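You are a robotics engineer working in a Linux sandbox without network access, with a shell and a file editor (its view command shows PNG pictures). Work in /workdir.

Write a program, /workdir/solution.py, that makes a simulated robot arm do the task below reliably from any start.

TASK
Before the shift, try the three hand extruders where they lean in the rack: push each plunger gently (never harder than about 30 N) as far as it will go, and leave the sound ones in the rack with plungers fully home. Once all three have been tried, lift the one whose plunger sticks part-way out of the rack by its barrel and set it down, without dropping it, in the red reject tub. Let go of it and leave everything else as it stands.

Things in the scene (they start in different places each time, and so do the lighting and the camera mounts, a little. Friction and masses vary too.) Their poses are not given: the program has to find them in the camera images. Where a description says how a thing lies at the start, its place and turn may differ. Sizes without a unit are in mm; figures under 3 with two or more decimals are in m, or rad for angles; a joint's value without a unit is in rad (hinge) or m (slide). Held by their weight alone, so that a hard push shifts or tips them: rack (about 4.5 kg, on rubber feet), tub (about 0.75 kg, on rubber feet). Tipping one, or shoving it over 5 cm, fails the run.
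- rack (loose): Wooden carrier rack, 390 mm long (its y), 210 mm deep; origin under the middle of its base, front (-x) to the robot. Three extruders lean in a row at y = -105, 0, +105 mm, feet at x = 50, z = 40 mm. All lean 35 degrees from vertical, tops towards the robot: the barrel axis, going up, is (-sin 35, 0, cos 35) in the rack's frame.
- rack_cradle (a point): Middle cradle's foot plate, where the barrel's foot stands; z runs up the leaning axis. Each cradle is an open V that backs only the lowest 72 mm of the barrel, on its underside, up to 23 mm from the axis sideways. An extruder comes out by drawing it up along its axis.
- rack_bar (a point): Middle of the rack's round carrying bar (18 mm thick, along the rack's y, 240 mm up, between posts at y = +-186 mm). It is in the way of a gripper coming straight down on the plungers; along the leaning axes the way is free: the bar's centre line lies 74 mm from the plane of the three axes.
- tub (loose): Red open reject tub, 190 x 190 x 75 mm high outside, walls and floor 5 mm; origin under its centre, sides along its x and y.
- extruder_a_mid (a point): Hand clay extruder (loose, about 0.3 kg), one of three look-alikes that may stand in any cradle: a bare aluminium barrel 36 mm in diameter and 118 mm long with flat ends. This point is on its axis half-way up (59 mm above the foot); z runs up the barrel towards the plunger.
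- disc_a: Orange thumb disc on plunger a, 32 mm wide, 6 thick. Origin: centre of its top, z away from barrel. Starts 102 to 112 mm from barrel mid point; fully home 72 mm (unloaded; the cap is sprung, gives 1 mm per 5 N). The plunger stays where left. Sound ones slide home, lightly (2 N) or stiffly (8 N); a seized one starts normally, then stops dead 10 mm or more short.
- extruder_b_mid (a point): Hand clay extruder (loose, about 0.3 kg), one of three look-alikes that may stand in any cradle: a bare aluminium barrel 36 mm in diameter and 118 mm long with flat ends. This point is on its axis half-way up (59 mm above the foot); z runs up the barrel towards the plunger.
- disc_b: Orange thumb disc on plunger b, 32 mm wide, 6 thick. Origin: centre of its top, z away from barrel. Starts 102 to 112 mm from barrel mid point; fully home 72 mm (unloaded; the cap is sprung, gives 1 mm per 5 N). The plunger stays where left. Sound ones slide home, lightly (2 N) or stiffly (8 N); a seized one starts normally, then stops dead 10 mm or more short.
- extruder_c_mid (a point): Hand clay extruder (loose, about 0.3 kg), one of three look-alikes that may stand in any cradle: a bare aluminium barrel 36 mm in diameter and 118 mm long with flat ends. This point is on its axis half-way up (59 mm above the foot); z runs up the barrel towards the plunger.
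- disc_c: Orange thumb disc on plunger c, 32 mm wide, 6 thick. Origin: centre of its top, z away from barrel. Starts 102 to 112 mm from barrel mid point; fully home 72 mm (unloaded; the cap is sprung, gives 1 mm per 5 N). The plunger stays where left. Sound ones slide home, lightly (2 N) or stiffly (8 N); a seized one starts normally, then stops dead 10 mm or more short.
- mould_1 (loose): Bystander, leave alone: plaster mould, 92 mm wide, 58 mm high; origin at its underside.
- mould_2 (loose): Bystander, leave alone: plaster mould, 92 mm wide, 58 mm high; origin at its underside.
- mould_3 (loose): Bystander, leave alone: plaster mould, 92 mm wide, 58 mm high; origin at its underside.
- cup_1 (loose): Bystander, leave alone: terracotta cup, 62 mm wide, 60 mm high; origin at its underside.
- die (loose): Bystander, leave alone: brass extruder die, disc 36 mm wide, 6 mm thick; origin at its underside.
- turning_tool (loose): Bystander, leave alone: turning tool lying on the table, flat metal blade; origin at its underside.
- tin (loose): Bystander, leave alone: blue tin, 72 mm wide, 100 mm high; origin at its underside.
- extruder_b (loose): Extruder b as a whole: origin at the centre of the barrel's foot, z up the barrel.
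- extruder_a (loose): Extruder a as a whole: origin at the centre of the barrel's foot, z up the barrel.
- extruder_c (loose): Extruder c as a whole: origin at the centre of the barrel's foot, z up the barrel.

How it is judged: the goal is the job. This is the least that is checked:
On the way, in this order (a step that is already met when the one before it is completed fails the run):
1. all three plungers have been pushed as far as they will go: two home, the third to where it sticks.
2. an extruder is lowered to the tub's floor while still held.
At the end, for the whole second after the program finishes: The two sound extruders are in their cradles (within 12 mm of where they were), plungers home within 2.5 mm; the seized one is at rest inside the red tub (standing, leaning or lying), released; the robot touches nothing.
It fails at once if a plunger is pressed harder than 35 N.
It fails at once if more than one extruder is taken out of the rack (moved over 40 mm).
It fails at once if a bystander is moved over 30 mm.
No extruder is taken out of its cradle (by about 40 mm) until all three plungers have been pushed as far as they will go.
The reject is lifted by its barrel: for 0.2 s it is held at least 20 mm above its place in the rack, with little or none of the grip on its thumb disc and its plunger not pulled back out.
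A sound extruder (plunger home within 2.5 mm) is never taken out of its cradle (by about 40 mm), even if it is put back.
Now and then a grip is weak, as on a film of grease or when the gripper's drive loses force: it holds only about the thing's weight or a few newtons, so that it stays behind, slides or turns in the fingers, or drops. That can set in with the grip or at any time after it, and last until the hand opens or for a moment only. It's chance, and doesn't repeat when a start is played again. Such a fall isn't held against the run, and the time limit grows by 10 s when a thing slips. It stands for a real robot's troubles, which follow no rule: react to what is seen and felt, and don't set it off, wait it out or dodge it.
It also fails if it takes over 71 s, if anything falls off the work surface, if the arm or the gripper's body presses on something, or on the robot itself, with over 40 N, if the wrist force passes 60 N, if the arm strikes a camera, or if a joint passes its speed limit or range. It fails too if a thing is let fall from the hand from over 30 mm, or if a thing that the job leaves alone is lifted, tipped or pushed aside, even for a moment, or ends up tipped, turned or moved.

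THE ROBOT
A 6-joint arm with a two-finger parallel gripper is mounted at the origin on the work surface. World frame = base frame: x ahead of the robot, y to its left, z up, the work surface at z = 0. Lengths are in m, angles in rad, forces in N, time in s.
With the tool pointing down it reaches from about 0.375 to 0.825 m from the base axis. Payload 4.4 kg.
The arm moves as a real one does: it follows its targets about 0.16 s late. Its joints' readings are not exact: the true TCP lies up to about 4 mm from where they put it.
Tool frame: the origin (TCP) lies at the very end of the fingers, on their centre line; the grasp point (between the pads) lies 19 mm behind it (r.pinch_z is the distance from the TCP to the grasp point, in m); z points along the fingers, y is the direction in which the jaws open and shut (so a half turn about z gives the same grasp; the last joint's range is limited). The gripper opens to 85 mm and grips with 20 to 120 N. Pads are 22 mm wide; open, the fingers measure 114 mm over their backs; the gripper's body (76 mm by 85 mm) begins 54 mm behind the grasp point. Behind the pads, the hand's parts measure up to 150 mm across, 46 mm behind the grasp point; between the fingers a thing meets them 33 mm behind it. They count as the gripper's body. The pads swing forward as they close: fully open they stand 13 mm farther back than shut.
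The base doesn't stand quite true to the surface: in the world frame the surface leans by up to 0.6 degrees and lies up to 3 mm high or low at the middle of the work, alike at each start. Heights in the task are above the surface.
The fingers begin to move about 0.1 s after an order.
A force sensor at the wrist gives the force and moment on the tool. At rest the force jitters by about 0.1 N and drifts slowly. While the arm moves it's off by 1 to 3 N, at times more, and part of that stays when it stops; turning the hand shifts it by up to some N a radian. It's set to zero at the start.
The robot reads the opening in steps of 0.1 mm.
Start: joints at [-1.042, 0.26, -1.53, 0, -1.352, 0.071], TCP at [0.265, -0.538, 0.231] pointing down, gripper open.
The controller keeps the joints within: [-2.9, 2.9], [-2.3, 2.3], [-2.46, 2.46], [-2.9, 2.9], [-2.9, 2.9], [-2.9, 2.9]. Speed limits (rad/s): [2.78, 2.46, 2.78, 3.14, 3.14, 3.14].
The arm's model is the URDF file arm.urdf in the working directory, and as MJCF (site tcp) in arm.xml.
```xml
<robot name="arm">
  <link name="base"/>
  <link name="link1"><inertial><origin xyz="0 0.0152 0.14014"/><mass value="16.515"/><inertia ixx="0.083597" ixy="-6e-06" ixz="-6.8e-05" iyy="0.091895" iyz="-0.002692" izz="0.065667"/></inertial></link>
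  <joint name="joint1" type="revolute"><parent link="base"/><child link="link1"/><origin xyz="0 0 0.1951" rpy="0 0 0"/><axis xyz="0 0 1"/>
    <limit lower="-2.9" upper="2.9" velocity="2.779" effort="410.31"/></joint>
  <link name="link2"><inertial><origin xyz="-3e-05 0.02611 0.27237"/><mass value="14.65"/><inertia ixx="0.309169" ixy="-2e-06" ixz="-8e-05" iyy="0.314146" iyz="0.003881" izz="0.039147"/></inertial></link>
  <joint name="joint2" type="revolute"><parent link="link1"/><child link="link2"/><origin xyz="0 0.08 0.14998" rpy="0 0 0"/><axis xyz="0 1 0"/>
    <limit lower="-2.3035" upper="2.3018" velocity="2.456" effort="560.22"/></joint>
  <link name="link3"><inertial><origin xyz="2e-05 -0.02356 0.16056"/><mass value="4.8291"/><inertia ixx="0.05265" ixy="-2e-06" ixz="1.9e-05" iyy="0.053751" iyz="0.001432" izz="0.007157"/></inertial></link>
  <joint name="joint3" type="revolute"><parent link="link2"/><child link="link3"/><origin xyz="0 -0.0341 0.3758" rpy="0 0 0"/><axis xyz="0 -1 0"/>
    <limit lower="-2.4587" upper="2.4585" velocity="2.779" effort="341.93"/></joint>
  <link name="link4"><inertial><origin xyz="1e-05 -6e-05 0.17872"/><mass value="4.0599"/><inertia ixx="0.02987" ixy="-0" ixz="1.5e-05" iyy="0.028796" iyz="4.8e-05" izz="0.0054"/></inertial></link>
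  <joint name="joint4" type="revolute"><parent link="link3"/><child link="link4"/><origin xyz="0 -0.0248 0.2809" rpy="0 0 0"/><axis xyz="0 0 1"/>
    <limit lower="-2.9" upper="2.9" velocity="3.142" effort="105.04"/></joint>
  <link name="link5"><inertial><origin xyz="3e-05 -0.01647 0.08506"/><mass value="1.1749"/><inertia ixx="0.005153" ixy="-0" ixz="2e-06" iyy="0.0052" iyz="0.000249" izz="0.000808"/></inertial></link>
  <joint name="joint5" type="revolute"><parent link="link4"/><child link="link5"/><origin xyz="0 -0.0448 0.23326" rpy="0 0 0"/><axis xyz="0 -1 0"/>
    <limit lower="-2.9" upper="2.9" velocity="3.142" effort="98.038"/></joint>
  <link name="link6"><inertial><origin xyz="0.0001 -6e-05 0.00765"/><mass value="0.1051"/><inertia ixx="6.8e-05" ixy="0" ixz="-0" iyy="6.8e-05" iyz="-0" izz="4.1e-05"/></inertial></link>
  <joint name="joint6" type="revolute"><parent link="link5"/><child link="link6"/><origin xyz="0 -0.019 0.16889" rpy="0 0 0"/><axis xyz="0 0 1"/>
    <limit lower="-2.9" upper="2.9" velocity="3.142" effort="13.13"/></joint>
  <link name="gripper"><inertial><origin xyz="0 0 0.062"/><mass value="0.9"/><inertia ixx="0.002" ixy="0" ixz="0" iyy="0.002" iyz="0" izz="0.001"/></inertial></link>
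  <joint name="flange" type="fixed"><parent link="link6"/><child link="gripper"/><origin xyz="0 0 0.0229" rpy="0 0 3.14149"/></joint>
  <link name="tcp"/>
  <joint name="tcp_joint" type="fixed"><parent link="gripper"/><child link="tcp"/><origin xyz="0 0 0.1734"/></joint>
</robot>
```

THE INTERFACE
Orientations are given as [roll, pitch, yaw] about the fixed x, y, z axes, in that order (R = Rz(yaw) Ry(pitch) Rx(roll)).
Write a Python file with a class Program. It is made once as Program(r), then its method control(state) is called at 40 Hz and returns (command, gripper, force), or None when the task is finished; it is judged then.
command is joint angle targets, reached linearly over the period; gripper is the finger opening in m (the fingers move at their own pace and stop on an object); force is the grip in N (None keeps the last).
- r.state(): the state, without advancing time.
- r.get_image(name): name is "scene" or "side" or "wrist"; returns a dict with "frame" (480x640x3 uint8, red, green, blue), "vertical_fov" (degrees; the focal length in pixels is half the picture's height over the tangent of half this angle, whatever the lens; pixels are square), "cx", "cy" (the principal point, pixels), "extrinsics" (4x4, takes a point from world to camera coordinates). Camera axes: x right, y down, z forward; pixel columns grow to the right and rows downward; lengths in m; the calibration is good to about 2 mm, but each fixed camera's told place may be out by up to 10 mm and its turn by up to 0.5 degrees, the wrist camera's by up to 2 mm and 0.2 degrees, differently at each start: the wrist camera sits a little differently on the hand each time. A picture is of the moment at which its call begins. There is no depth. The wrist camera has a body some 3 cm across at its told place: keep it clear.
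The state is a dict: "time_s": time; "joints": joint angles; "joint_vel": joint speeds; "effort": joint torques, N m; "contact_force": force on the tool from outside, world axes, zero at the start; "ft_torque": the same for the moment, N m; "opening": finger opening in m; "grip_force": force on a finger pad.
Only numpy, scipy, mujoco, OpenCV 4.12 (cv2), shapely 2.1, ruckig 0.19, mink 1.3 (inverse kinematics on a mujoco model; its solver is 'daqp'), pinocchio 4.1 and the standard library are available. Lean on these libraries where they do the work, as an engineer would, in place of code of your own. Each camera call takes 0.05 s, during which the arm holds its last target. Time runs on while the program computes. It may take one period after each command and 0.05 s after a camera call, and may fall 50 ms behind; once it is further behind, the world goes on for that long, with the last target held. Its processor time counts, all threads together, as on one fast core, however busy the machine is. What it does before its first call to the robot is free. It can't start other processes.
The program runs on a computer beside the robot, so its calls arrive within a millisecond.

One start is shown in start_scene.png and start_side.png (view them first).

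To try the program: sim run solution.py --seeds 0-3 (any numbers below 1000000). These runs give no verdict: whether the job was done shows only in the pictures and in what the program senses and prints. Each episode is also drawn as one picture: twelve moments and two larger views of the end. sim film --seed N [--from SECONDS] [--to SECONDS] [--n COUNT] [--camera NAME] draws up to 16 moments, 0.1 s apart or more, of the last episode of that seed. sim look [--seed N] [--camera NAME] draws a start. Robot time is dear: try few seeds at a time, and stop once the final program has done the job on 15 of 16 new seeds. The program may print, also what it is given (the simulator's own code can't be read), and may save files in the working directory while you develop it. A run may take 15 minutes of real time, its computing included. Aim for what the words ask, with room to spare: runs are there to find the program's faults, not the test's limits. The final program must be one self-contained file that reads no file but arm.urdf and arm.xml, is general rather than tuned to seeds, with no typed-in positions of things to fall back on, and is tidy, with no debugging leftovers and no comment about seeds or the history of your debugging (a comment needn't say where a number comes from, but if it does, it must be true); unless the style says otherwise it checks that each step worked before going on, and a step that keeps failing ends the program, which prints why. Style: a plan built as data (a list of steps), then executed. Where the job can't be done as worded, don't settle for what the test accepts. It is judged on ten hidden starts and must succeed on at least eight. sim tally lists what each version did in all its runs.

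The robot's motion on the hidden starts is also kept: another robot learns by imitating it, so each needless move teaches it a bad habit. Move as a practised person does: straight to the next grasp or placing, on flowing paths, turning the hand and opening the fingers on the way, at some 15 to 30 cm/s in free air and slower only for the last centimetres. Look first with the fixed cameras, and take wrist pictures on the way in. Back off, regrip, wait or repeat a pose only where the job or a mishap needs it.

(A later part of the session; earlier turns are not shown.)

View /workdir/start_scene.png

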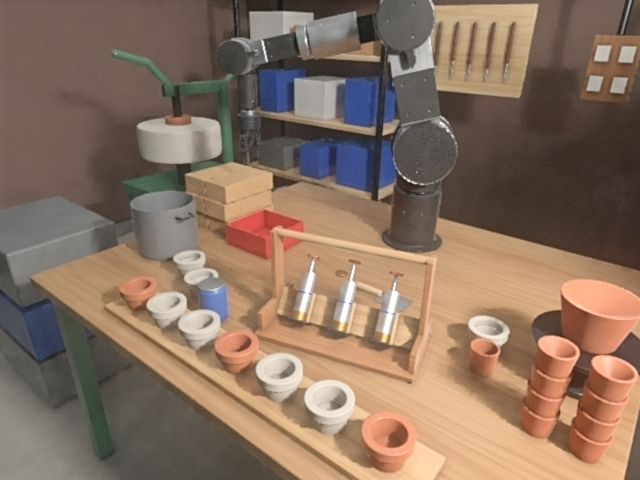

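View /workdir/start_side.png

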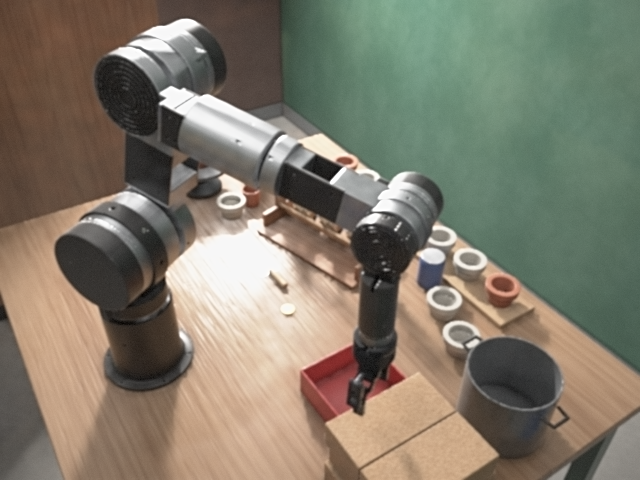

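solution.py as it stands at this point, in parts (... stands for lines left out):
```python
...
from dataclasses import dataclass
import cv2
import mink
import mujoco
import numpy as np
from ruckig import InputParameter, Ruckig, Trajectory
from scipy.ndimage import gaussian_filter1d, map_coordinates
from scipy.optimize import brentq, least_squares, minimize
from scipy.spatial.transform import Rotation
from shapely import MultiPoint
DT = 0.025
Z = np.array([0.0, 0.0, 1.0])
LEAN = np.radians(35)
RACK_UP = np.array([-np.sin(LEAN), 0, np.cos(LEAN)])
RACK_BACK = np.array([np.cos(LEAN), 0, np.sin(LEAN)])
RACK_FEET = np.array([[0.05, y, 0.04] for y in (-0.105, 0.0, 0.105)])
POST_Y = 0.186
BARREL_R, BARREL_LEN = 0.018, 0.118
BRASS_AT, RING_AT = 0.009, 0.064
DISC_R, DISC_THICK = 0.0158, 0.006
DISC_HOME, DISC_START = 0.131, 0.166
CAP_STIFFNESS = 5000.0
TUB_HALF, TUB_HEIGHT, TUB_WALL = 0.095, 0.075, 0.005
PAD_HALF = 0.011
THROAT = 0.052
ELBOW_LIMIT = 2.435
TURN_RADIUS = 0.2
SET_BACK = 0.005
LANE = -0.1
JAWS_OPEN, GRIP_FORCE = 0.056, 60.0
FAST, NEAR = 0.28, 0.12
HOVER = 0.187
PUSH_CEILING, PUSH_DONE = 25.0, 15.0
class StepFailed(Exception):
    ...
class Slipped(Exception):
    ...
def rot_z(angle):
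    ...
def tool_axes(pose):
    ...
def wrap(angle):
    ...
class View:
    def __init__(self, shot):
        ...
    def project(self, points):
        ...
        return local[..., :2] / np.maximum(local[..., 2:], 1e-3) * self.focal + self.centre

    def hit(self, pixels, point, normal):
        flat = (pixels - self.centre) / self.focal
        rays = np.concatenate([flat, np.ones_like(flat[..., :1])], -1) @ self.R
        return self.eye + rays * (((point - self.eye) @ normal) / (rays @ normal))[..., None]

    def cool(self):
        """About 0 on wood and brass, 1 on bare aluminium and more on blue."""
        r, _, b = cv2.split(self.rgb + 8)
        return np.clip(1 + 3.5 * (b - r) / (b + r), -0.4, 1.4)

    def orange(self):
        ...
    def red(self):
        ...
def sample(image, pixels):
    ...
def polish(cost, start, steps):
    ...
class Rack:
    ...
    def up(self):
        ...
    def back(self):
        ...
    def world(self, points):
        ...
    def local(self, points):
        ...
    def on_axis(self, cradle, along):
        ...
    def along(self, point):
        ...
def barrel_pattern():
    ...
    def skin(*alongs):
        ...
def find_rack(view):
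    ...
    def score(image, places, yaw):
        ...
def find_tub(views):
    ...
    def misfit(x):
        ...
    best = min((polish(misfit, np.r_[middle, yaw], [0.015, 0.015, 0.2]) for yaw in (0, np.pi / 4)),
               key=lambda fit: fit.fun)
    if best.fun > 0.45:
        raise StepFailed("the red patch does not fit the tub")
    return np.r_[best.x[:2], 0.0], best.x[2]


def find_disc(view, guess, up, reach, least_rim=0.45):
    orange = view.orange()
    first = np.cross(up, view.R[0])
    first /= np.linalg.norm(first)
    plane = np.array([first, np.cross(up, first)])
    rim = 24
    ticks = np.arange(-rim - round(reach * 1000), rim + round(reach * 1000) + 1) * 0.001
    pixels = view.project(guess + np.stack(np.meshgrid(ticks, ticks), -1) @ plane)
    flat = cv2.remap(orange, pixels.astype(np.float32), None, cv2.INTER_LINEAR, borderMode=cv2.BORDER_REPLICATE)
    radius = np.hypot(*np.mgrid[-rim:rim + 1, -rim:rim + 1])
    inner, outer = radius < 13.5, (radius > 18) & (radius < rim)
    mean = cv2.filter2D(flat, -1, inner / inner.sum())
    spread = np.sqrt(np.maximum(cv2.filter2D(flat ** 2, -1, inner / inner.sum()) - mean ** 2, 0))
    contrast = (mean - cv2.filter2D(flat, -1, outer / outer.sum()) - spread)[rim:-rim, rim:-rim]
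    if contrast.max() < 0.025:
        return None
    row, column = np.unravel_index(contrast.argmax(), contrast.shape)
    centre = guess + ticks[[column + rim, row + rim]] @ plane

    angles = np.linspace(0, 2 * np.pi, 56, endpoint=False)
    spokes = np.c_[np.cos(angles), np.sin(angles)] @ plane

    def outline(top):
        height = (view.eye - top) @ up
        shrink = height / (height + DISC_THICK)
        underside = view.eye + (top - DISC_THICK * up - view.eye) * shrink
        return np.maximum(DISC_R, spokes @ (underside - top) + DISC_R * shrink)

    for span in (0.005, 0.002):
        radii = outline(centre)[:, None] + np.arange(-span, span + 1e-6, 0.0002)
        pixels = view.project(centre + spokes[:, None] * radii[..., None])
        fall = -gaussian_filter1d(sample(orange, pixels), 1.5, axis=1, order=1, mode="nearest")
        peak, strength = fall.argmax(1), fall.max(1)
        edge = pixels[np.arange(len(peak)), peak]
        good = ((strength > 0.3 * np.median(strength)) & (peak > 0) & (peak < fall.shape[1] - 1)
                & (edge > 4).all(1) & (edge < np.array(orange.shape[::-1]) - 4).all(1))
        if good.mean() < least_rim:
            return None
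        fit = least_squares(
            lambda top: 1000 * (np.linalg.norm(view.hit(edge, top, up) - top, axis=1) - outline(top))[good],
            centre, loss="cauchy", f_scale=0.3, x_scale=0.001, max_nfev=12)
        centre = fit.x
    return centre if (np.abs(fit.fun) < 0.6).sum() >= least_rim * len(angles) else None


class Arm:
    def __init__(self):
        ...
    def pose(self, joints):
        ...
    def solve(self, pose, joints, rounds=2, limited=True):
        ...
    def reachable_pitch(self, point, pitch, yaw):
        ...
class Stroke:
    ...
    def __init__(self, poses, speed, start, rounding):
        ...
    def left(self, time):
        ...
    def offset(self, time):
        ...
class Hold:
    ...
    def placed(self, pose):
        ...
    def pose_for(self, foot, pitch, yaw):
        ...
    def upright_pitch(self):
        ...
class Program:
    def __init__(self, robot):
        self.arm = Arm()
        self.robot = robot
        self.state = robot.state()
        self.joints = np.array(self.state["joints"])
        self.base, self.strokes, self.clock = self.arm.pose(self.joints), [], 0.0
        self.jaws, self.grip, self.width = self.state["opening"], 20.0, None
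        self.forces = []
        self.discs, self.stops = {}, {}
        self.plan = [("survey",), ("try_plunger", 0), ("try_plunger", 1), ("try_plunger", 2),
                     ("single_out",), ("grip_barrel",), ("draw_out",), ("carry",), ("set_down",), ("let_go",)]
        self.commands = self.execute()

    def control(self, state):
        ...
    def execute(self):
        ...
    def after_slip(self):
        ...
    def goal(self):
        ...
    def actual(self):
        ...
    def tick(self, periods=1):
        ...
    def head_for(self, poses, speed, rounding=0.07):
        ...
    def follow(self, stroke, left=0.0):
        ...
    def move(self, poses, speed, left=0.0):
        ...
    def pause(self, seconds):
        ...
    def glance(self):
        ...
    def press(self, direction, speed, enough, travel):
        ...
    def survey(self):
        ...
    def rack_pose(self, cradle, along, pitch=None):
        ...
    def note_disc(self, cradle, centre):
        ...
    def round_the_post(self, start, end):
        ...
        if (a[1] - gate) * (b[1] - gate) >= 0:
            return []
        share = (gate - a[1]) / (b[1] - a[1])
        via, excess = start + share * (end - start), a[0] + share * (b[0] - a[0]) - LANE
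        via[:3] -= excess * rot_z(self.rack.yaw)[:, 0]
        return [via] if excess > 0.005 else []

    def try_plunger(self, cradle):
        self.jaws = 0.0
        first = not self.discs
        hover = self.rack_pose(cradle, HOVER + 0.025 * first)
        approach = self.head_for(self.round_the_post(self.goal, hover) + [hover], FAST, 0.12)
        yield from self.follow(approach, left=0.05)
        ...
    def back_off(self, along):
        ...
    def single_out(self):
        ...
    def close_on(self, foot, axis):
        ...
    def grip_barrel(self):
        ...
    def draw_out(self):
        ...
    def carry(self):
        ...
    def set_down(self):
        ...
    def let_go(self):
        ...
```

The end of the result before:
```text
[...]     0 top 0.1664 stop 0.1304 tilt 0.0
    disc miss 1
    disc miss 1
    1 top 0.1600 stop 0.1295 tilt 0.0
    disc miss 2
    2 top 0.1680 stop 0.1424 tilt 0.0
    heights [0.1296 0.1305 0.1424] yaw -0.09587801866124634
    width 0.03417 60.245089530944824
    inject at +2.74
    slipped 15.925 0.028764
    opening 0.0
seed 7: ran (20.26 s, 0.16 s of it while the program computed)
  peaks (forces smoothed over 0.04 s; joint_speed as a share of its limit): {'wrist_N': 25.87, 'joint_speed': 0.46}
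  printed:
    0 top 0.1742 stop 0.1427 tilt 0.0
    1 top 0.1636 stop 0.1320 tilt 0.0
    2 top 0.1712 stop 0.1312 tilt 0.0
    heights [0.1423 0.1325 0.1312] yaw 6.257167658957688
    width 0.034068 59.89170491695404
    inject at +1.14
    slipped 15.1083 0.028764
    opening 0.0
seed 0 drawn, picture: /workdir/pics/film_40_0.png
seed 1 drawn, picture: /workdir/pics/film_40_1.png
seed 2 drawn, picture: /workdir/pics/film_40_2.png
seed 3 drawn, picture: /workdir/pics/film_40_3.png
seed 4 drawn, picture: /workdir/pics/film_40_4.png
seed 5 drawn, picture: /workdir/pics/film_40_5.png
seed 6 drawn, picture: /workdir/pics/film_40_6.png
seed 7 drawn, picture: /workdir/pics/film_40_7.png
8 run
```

```bash
cd /workdir; cat > dev/v4.py <<'E'
import pickle,cv2,numpy as np
ims=[]
for s,idx in((0,(0,2)),(4,(0,1,2)),(6,(0,2,3,5))):
    D=pickle.load(open('data/r_%d.pkl'%s,'rb'));w=[p[1]['frame'] for p in D['pics'] if p[0]=='wrist'];ims+=[w[i] for i in idx]
cv2.imwrite('pics/z.png',np.vstack([np.hstack(ims[i*3:i*3+3]) for i in range(3)])[:,:,::-1])
E
python dev/v4.py; mkdir -p data/b1; cp data/r_* data/b1; sim film --seed 5 --from 5 --to 9 --n 12 --camera wrist
```

View /workdir/pics/z.png

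View /workdir/pics/film_40_5.png

```text
picture: /workdir/pics/part_0_5.png
Traceback (most recent call last):
  File "/workdir/dev/v4.py", line 4, in <module>
    D=pickle.load(open('data/r_%d.pkl'%s,'rb'));w=[p[1]['frame'] for p in D['pics'] if p[0]=='wrist'];ims+=[w[i] for i in idx]
ModuleNotFoundError: No module named 'program'
```

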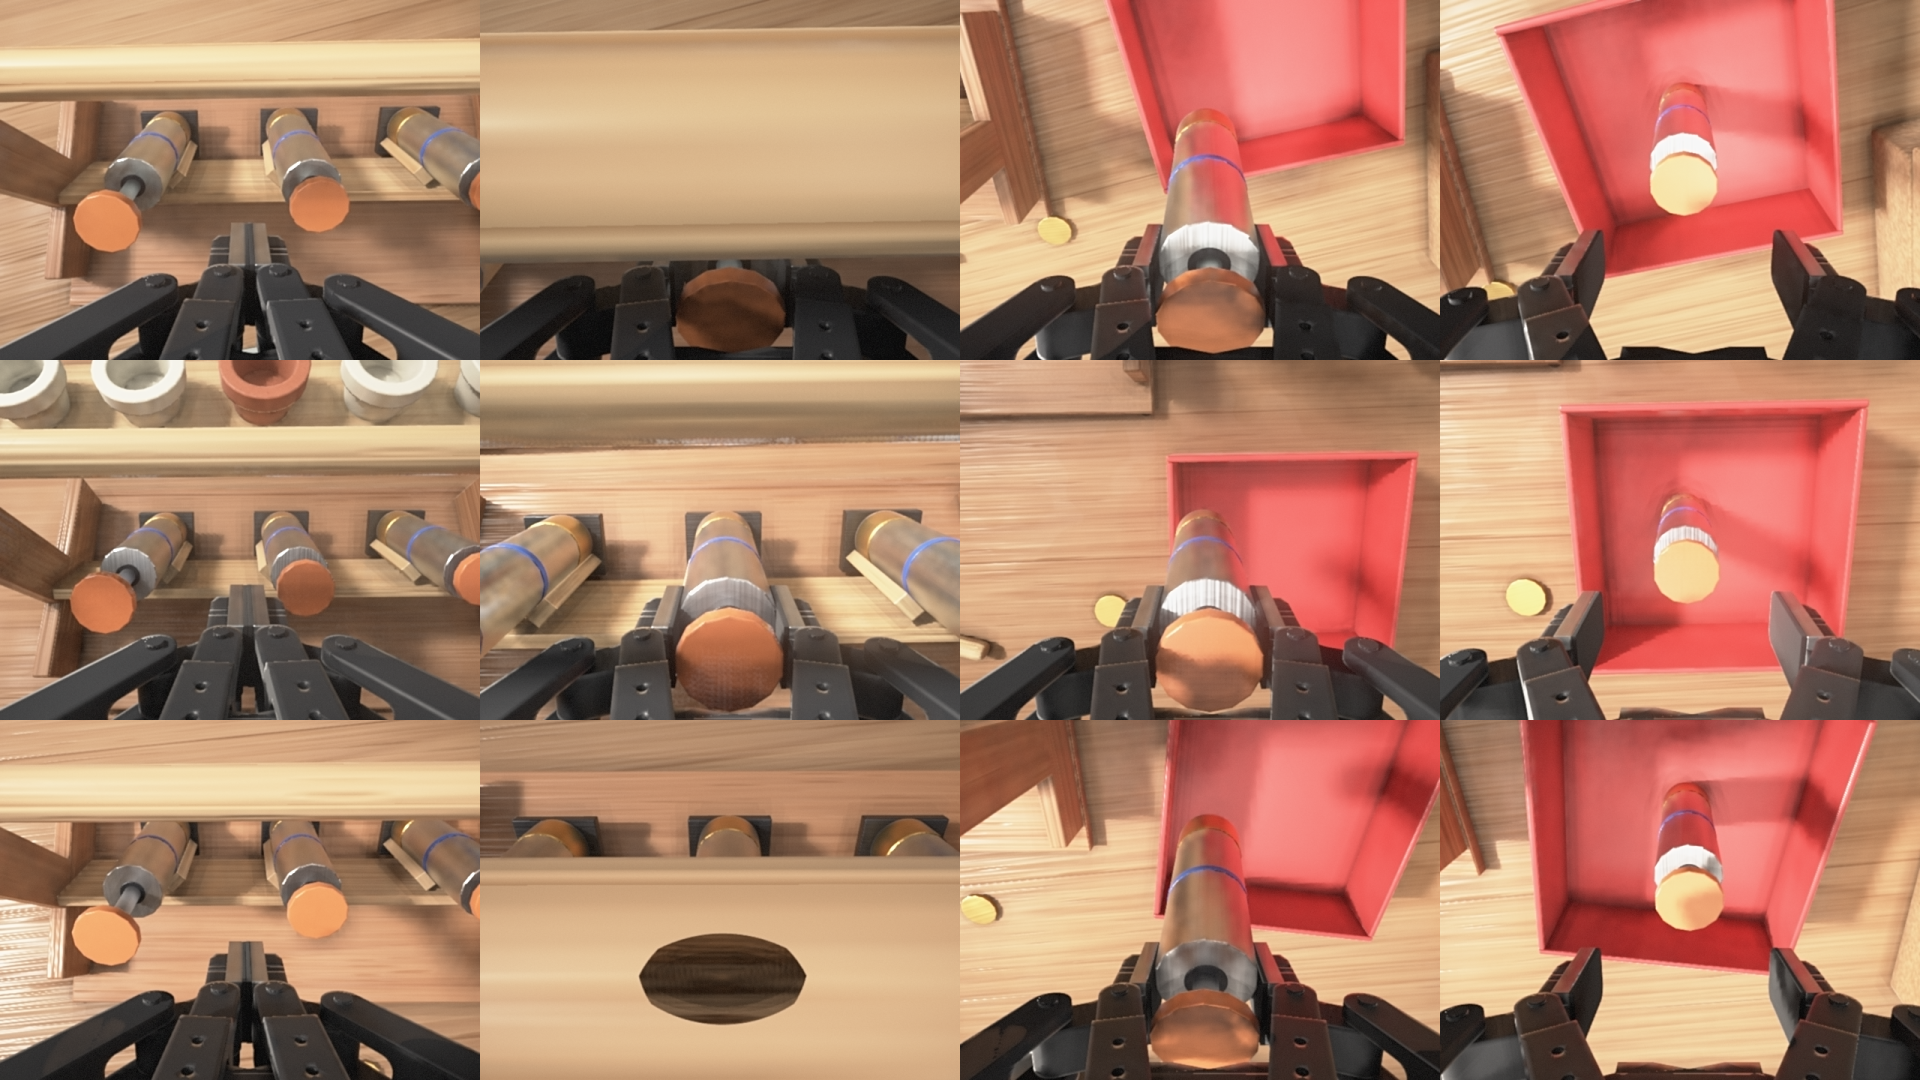

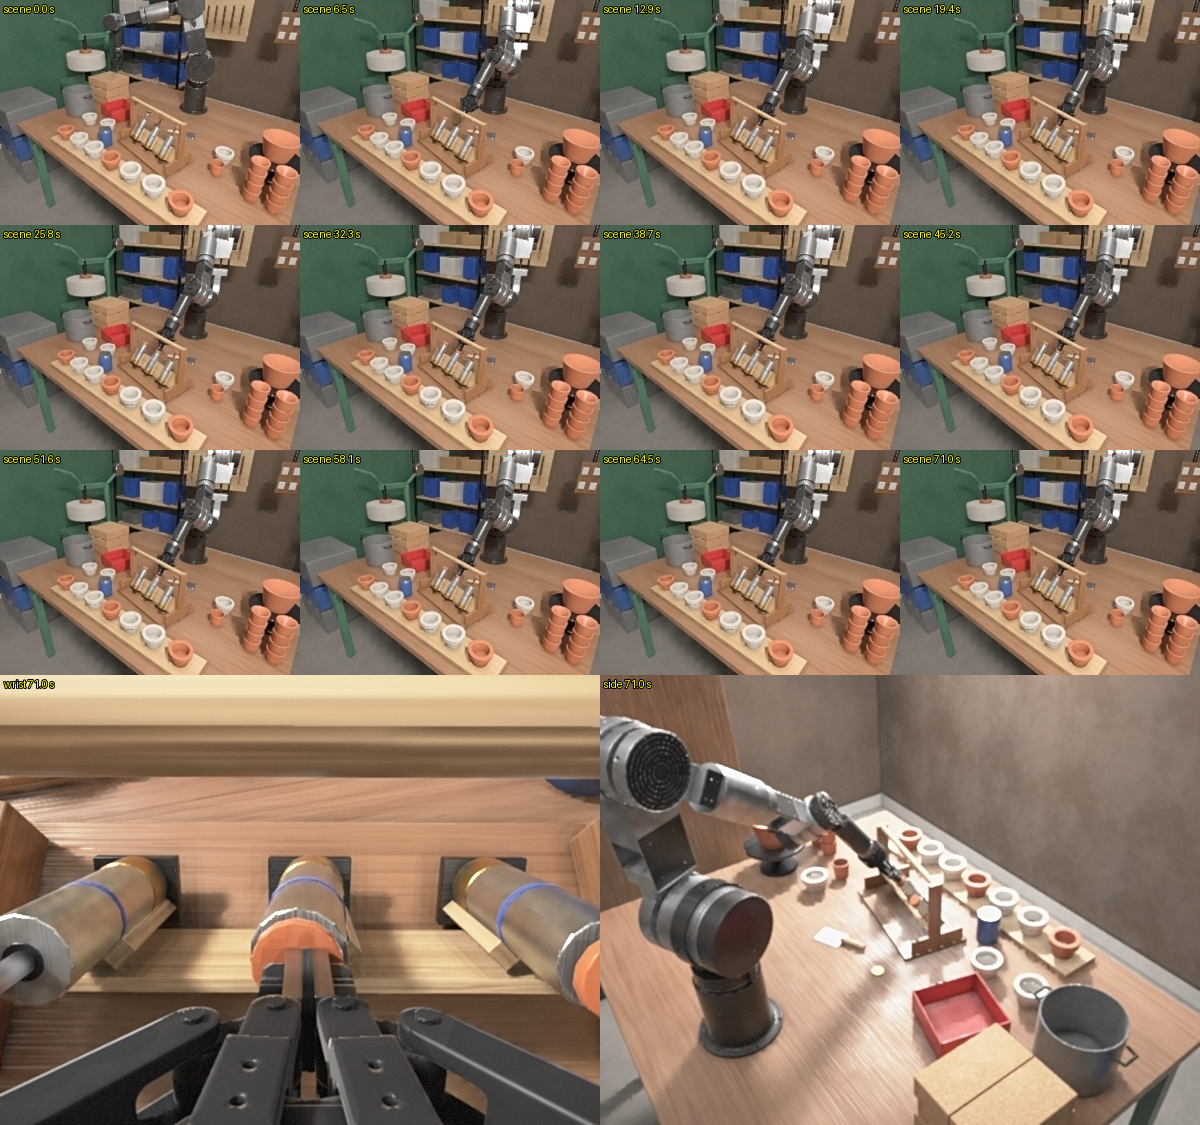

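```bash
cd /workdir; cat > dev/program.py <<'E'
class Hold: pass
E
sed -i "s/'hold',//" dev/logwrap.py; python dev/v4.py
```

View /workdir/pics/z.png

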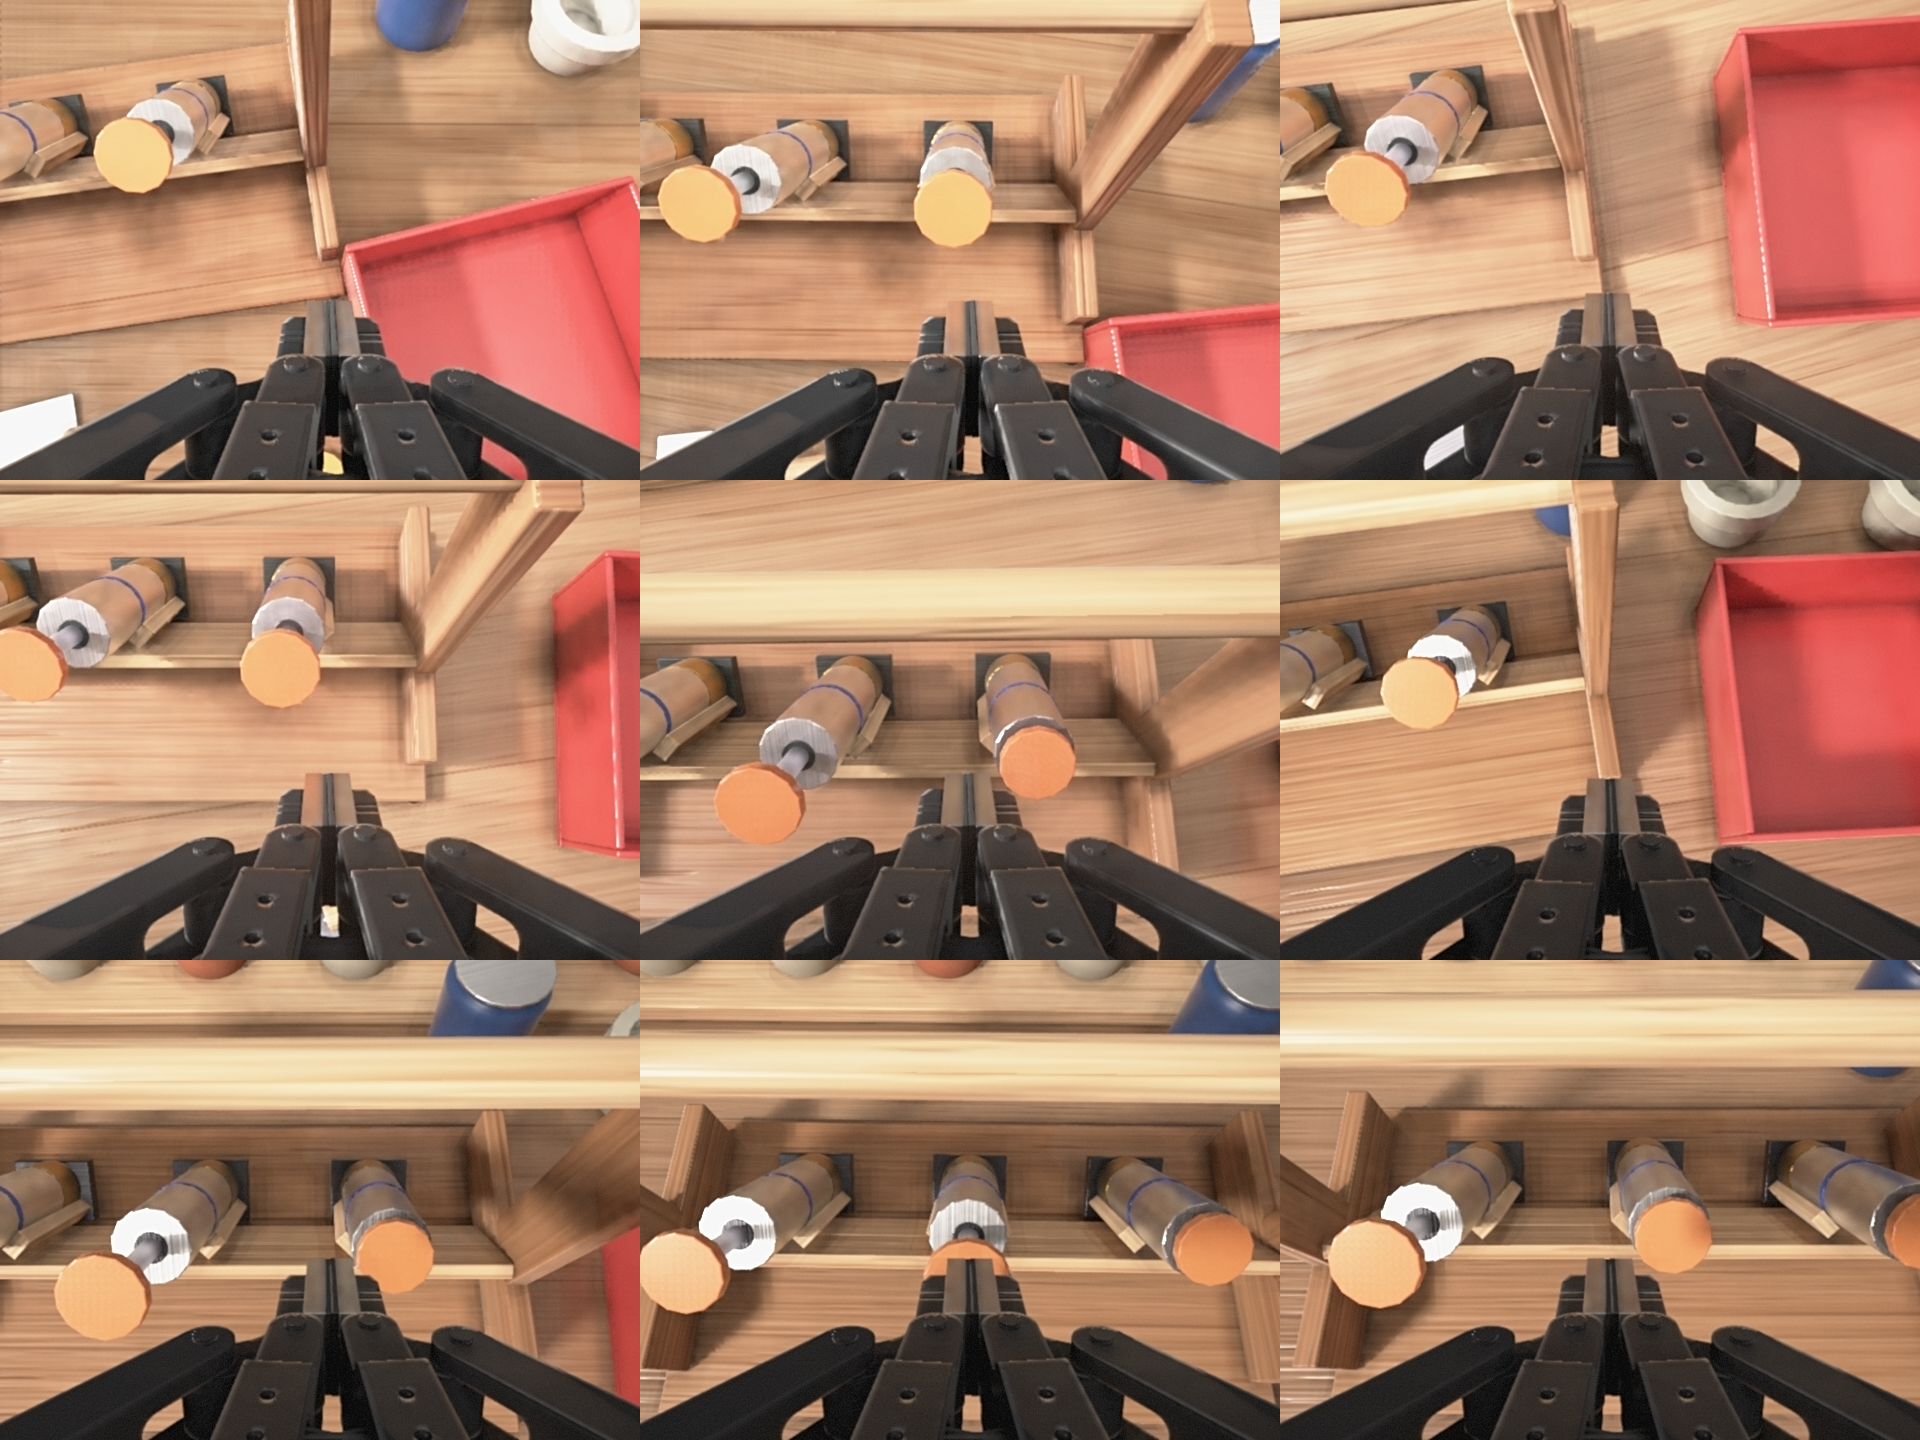

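```bash
cd /workdir; python - <<'E'
s=open('solution.py').read()
a=s.index("def find_disc");b=s.index("class Arm")
s=s[:a]+'''def find_disc(view, guess, up, reach):
    """The centre of a thumb disc's top within `reach` of `guess`, or None. Its apparent size gives the distance."""
    first = np.cross(up, view.R[0])
    first /= np.linalg.norm(first)
    plane = np.array([first, np.cross(up, first)])

    # Redraw the disc's plane at 1 mm a pixel and look for a warm-coloured patch with a round edge.
    rim = 20
    ticks = np.arange(-rim - round(reach * 1000), rim + round(reach * 1000) + 1) * 0.001
    flat = view.colours(guess + np.stack(np.meshgrid(ticks, ticks), -1) @ plane)
    slope = cv2.Sobel(flat, -1, 1, 0, scale=0.125) + 1j * cv2.Sobel(flat, -1, 0, 1, scale=0.125)
    edges = (slope ** 2).sum(-1) / ((np.abs(slope) ** 2).sum(-1) + 60)
    down, right = np.mgrid[-rim:rim + 1, -rim:rim + 1]
    radius, twice = np.hypot(down, right), 2 * np.arctan2(down, right)
    ring, inner = np.exp(-((radius - 1000 * DISC_R) / 2) ** 2), radius < 12
    roundness = (cv2.filter2D(edges.real.copy(), -1, ring * np.cos(twice))
                 + cv2.filter2D(edges.imag.copy(), -1, ring * np.sin(twice))) / ring.sum()
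    r, g, b = cv2.split(flat)
    warm = cv2.filter2D(((r - b > 0.22 * r) & (g > b)).astype(np.float32), -1, inner / inner.sum())
    score = (roundness * warm ** 3)[rim:-rim, rim:-rim]
    if score.max() < 0.2:
        return None
    row, column = np.unravel_index(score.argmax(), score.shape)
    centre = guess + ticks[[column + rim, row + rim]] @ plane

    # Going outwards, the first edge on each spoke is the rim of the top face.
    angles = np.linspace(0, 2 * np.pi, 56, endpoint=False)
    spokes = np.c_[np.cos(angles), np.sin(angles)] @ plane
    for span in (0.004, 0.002):
        points = centre + spokes[:, None] * (DISC_R + np.arange(-span, span + 1e-6, 0.0001))[:, None]
        change = np.linalg.norm(gaussian_filter1d(view.colours(points), 1.5, axis=1, order=1, mode="nearest"), axis=2)
        inside = change[:, 1:-1]
        peaks = ((inside >= change[:, :-2]) & (inside > change[:, 2:])
                 & (inside > np.maximum(0.6, 0.3 * change.max(1, keepdims=True))))
        edge = view.project(points[np.arange(len(spokes)), peaks.argmax(1) + 1][peaks.any(1)])
        if len(edge) < len(spokes) / 2:
            return None
        fit = least_squares(lambda top: 1000 * (np.linalg.norm(view.hit(edge, top, up) - top, axis=1) - DISC_R),
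                            centre, loss="cauchy", f_scale=0.3, x_scale=0.001, max_nfev=12)
        centre = fit.x
    DBG.append((score.max(), (np.abs(fit.fun) < 0.5).sum() / len(spokes)))
    return centre if (np.abs(fit.fun) < 0.5).sum() >= len(spokes) / 2 else None


DBG = []


'''+s[b:]
s=s.replace('''    def cool(self):''','''    def colours(self, points):
        """The colours at a 2-D array of world points."""
        return cv2.remap(self.rgb, self.project(points).astype(np.float32), None, cv2.INTER_LINEAR,
                         borderMode=cv2.BORDER_REPLICATE)

    def cool(self):''')
open('solution.py','w').write(s)
E
cat > dev/t7.py <<'E'
import sys,pickle,time,glob; sys.path.insert(0,'.')
from solution import *
np.set_printoptions(precision=1,suppress=True,linewidth=200)
for f in sorted(glob.glob('data/b1/r_*'))+sorted(glob.glob('data/p_*')):
    D=pickle.load(open(f,'rb'));rk=D['rack'];R=Rack(*rk) if len(rk)==2 else Rack(np.r_[rk[:2],0],rk[2]);print(f)
    W=[p for p in D['pics'] if p[0]=='wrist' and(len(p)<4 or p[3]=='try_plunger')]
    for k in range(3):
      o=''
      for i,p in enumerate(W):
        v=View(p[1]);g=R.on_axis(k,.166);u=v.project(g)
        if not(40<u[0]<600 and 30<u[1]<380):continue
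        DBG.clear();t=time.time();r=find_disc(v,g,R.up,.03);t=time.time()-t
        o+=' |%d u%3d '%(i,u[0])+(str(np.array([RACK_BACK,[0,1,0],RACK_UP])@rot_z(R.yaw).T@(r-g)*1000) if r is not None else 'MISS')+(' %.2f %.2f'%DBG[0] if DBG else '')
      print('  ',k,o)
print(t)
E
python dev/t7.py
```

```text
data/b1/r_0.pkl
   0  |0 u150 [ 17.9   6.  -12.9] 0.54 0.98 |1 u313 [ 18.    4.8 -12.7] 0.46 0.79 |2 u323 [ 17.9   4.8 -13.1] 0.45 0.80
   1  |1 u 54 [ 19.1   5.9 -17.4] 0.52 0.88 |2 u 58 [ 19.6   4.9 -15.7] 0.49 0.96
   2 
data/b1/r_13.pkl
   0  |0 u113 [-0.9  1.7  1.1] 0.63 0.79 |1 u424 [  6.2   0.7 -28.9] 0.37 0.75
   1  |1 u131 [-1.8  1.1 -2. ] 0.56 0.68 |2 u429 [ -1.5  -2.5 -22.6] 0.33 0.66
   2  |2 u139 [-0.8  0.  -1.1] 0.66 0.86
data/b1/r_14.pkl
   0  |0 u160 [-0.   1.9 -7.2] 0.60 0.84 |1 u412 [  3.2   1.6 -33. ] 0.36 0.86
   1  |1 u120 [-1.3  1.7  0.1] 0.66 0.82 |2 u417 [ -2.2  -0.9 -29.7] 0.36 0.88
   2  |2 u131 [-1.6  1.1 -6.1] 0.64 0.86
data/b1/r_2.pkl
   0  |0 u152 [-1.3  1.4 -6.2] 0.60 0.75 |1 u408 MISS 0.32 0.29
   1  |1 u101 [-3.   2.1 -2.9] 0.57 0.50 |2 u416 [  3.8   1.7 -28.3] 0.41 0.82
   2  |2 u119 [-1.4  0.5  0.8] 0.72 0.68
data/b1/r_21.pkl
   0  |0 u 95 [-0.2  0.8 -6.9] 0.60 0.82 |1 u414 [  9.3   1.  -24.4] 0.32 0.64
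   1  |1 u120 [-2.5  1.6 -4. ] 0.55 0.75 |2 u429 [  1.6  -1.3 -23.8] 0.36 0.73
   2  |2 u138 [ 0.2  0.1 -1.3] 0.68 0.93
data/b1/r_3.pkl
   0  |0 u128 [-2.2  1.7  2.7] 0.66 0.80 |1 u397 [ -0.3   0.1 -22.2] 0.39 0.70
   1  |1 u101 [-2.4  1.9 -4.5] 0.61 0.73 |2 u412 [  6.6   1.  -25.6] 0.35 0.86
   2  |2 u110 [-2.9  2.3 -2.3] 0.65 0.80
data/b1/r_4.pkl
   0  |0 u 84 [-2.   1.  -1.4] 0.57 0.79 |1 u278 [-1.8 -0.2 -1.6] 0.53 0.79 |2 u409 [  2.7   0.1 -32.5] 0.32 0.75
   1  |2 u110 [ -4.2   2.9 -12.3] 0.53 0.79 |3 u417 [  2.9  -0.2 -34.3] 0.33 0.93
   2  |3 u113 [ 0.7  0.4 -7.8] 0.67 0.89
data/b1/r_6.pkl
   0  |0 u139 [-0.2  1.7 -5.3] 0.56 0.91 |1 u303 [-0.3  0.6 -5.7] 0.41 0.75 |2 u408 [ -0.5  -0.5 -37.8] 0.27 0.75
   1  |1 u 47 [-1.3  2.7  0.3] 0.65 0.98 |2 u105 [-1.2  1.9  0.9] 0.60 0.96 |3 u327 MISS |4 u329 MISS |5 u403 [ -1.9  -2.3 -36.7] 0.25 0.80
   2  |5 u 94 [-0.5  1.1 -1.9] 0.71 0.98 |6 u306 [-0.2  0.4 -3.3] 0.40 0.73
data/b1/r_7.pkl
   0  |0 u153 [-0.6  2.  -3.5] 0.66 0.96 |1 u402 [  1.1   1.5 -23.3] 0.36 0.68
   1  |1 u105 [-2.2  2.6 -6.2] 0.63 0.88 |2 u415 [ -6.2   1.1 -34.2] 0.36 0.86
   2  |2 u109 [-1.2  1.2 -1.1] 0.72 0.95
data/p_13.pkl
   0  |1 u130 [ 9.2  1.  -5.6] 0.49 0.71 |2 u235 [ 7.9  0.8 -8.4] 0.59 0.66 |3 u301 [ 9.2  0.  -7.5] 0.64 0.77 |4 u326 [10.2 -0.2 -6.2] 0.63 0.70 |5 u394 [10.5 -0.5 -6.1] 0.64 0.79 |6 u590 [  8.5  -5.2 -10.7] 0.63 0.79
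   1  |3 u 40 [ 8.1  1.8 -9.8] 0.46 0.82 |4 u 59 [ 8.5  1.3 -9.2] 0.62 0.80 |5 u129 [ 8.4  1.  -9.5] 0.62 0.80 |6 u325 [  8.5  -0.4 -10.4] 0.61 0.79 |7 u386 [ 9.9 -0.5 -8.3] 0.59 0.75 |8 u586 [14.1  4.6  1.3] 0.62 0.57
   2  |6 u 61 [ 7.8  0.6 -9.3] 0.64 0.86 |7 u121 [ 7.9  0.3 -9.3] 0.67 0.88 |8 u326 [10.7 -0.4 -4.7] 0.62 0.84
data/p_14.pkl
   0  |2 u172 [-0.3 -6.  -9.9] 0.61 0.95 |3 u284 [ -0.1  -7.3 -10.5] 0.55 0.77 |4 u326 [  0.   -7.9 -10.9] 0.55 0.79 |5 u396 [ -0.5  -9.1 -12.2] 0.61 0.82 |6 u587 [ -1.1 -13.7 -14.8] 0.54 0.86
   1  |4 u 66 [-0.3 -6.2 -0.4] 0.72 0.88 |5 u137 [-0.5 -6.5 -0.9] 0.70 0.82 |6 u327 [-1.2 -8.3 -4.4] 0.48 0.54 |7 u394 [-1.6 -9.2 -5.1] 0.64 0.86 |8 u585 [ -1.4 -12.9  -5.9] 0.50 0.66
   2  |6 u 68 [-1.5 -6.4 -7. ] 0.66 0.82 |7 u127 [-1.3 -6.7 -7. ] 0.62 0.89 |8 u325 [-1.5 -7.9 -8.9] 0.50 0.64
data/p_8.pkl
   0  |2 u196 [-1.6  2.1 -2.2] 0.68 0.88 |3 u290 [-2.1  1.6 -3.4] 0.61 0.84 |4 u326 [-1.9  1.1 -3.3] 0.62 0.79 |5 u397 [-2.2  1.1 -4. ] 0.62 0.75 |6 u588 [-1.2 -0.1 -2.6] 0.64 0.68
   1  |4 u 63 [-5.1  2.2  3. ] 0.65 0.88 |5 u138 [-4.7  2.1  3.5] 0.67 0.91 |6 u326 [-5.3  0.7  1.7] 0.45 0.59 |7 u385 [-4.5  0.7  3.1] 0.60 0.82 |8 u586 [-4.5 -1.8  2.1] 0.60 0.64
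   2  |6 u 64 [-7.7  1.9  3.4] 0.70 0.96 |7 u118 [-7.5  2.1  3.4] 0.71 0.95 |8 u324 [-7.4  0.5  2.6] 0.33 0.59
0.011550188064575195
```

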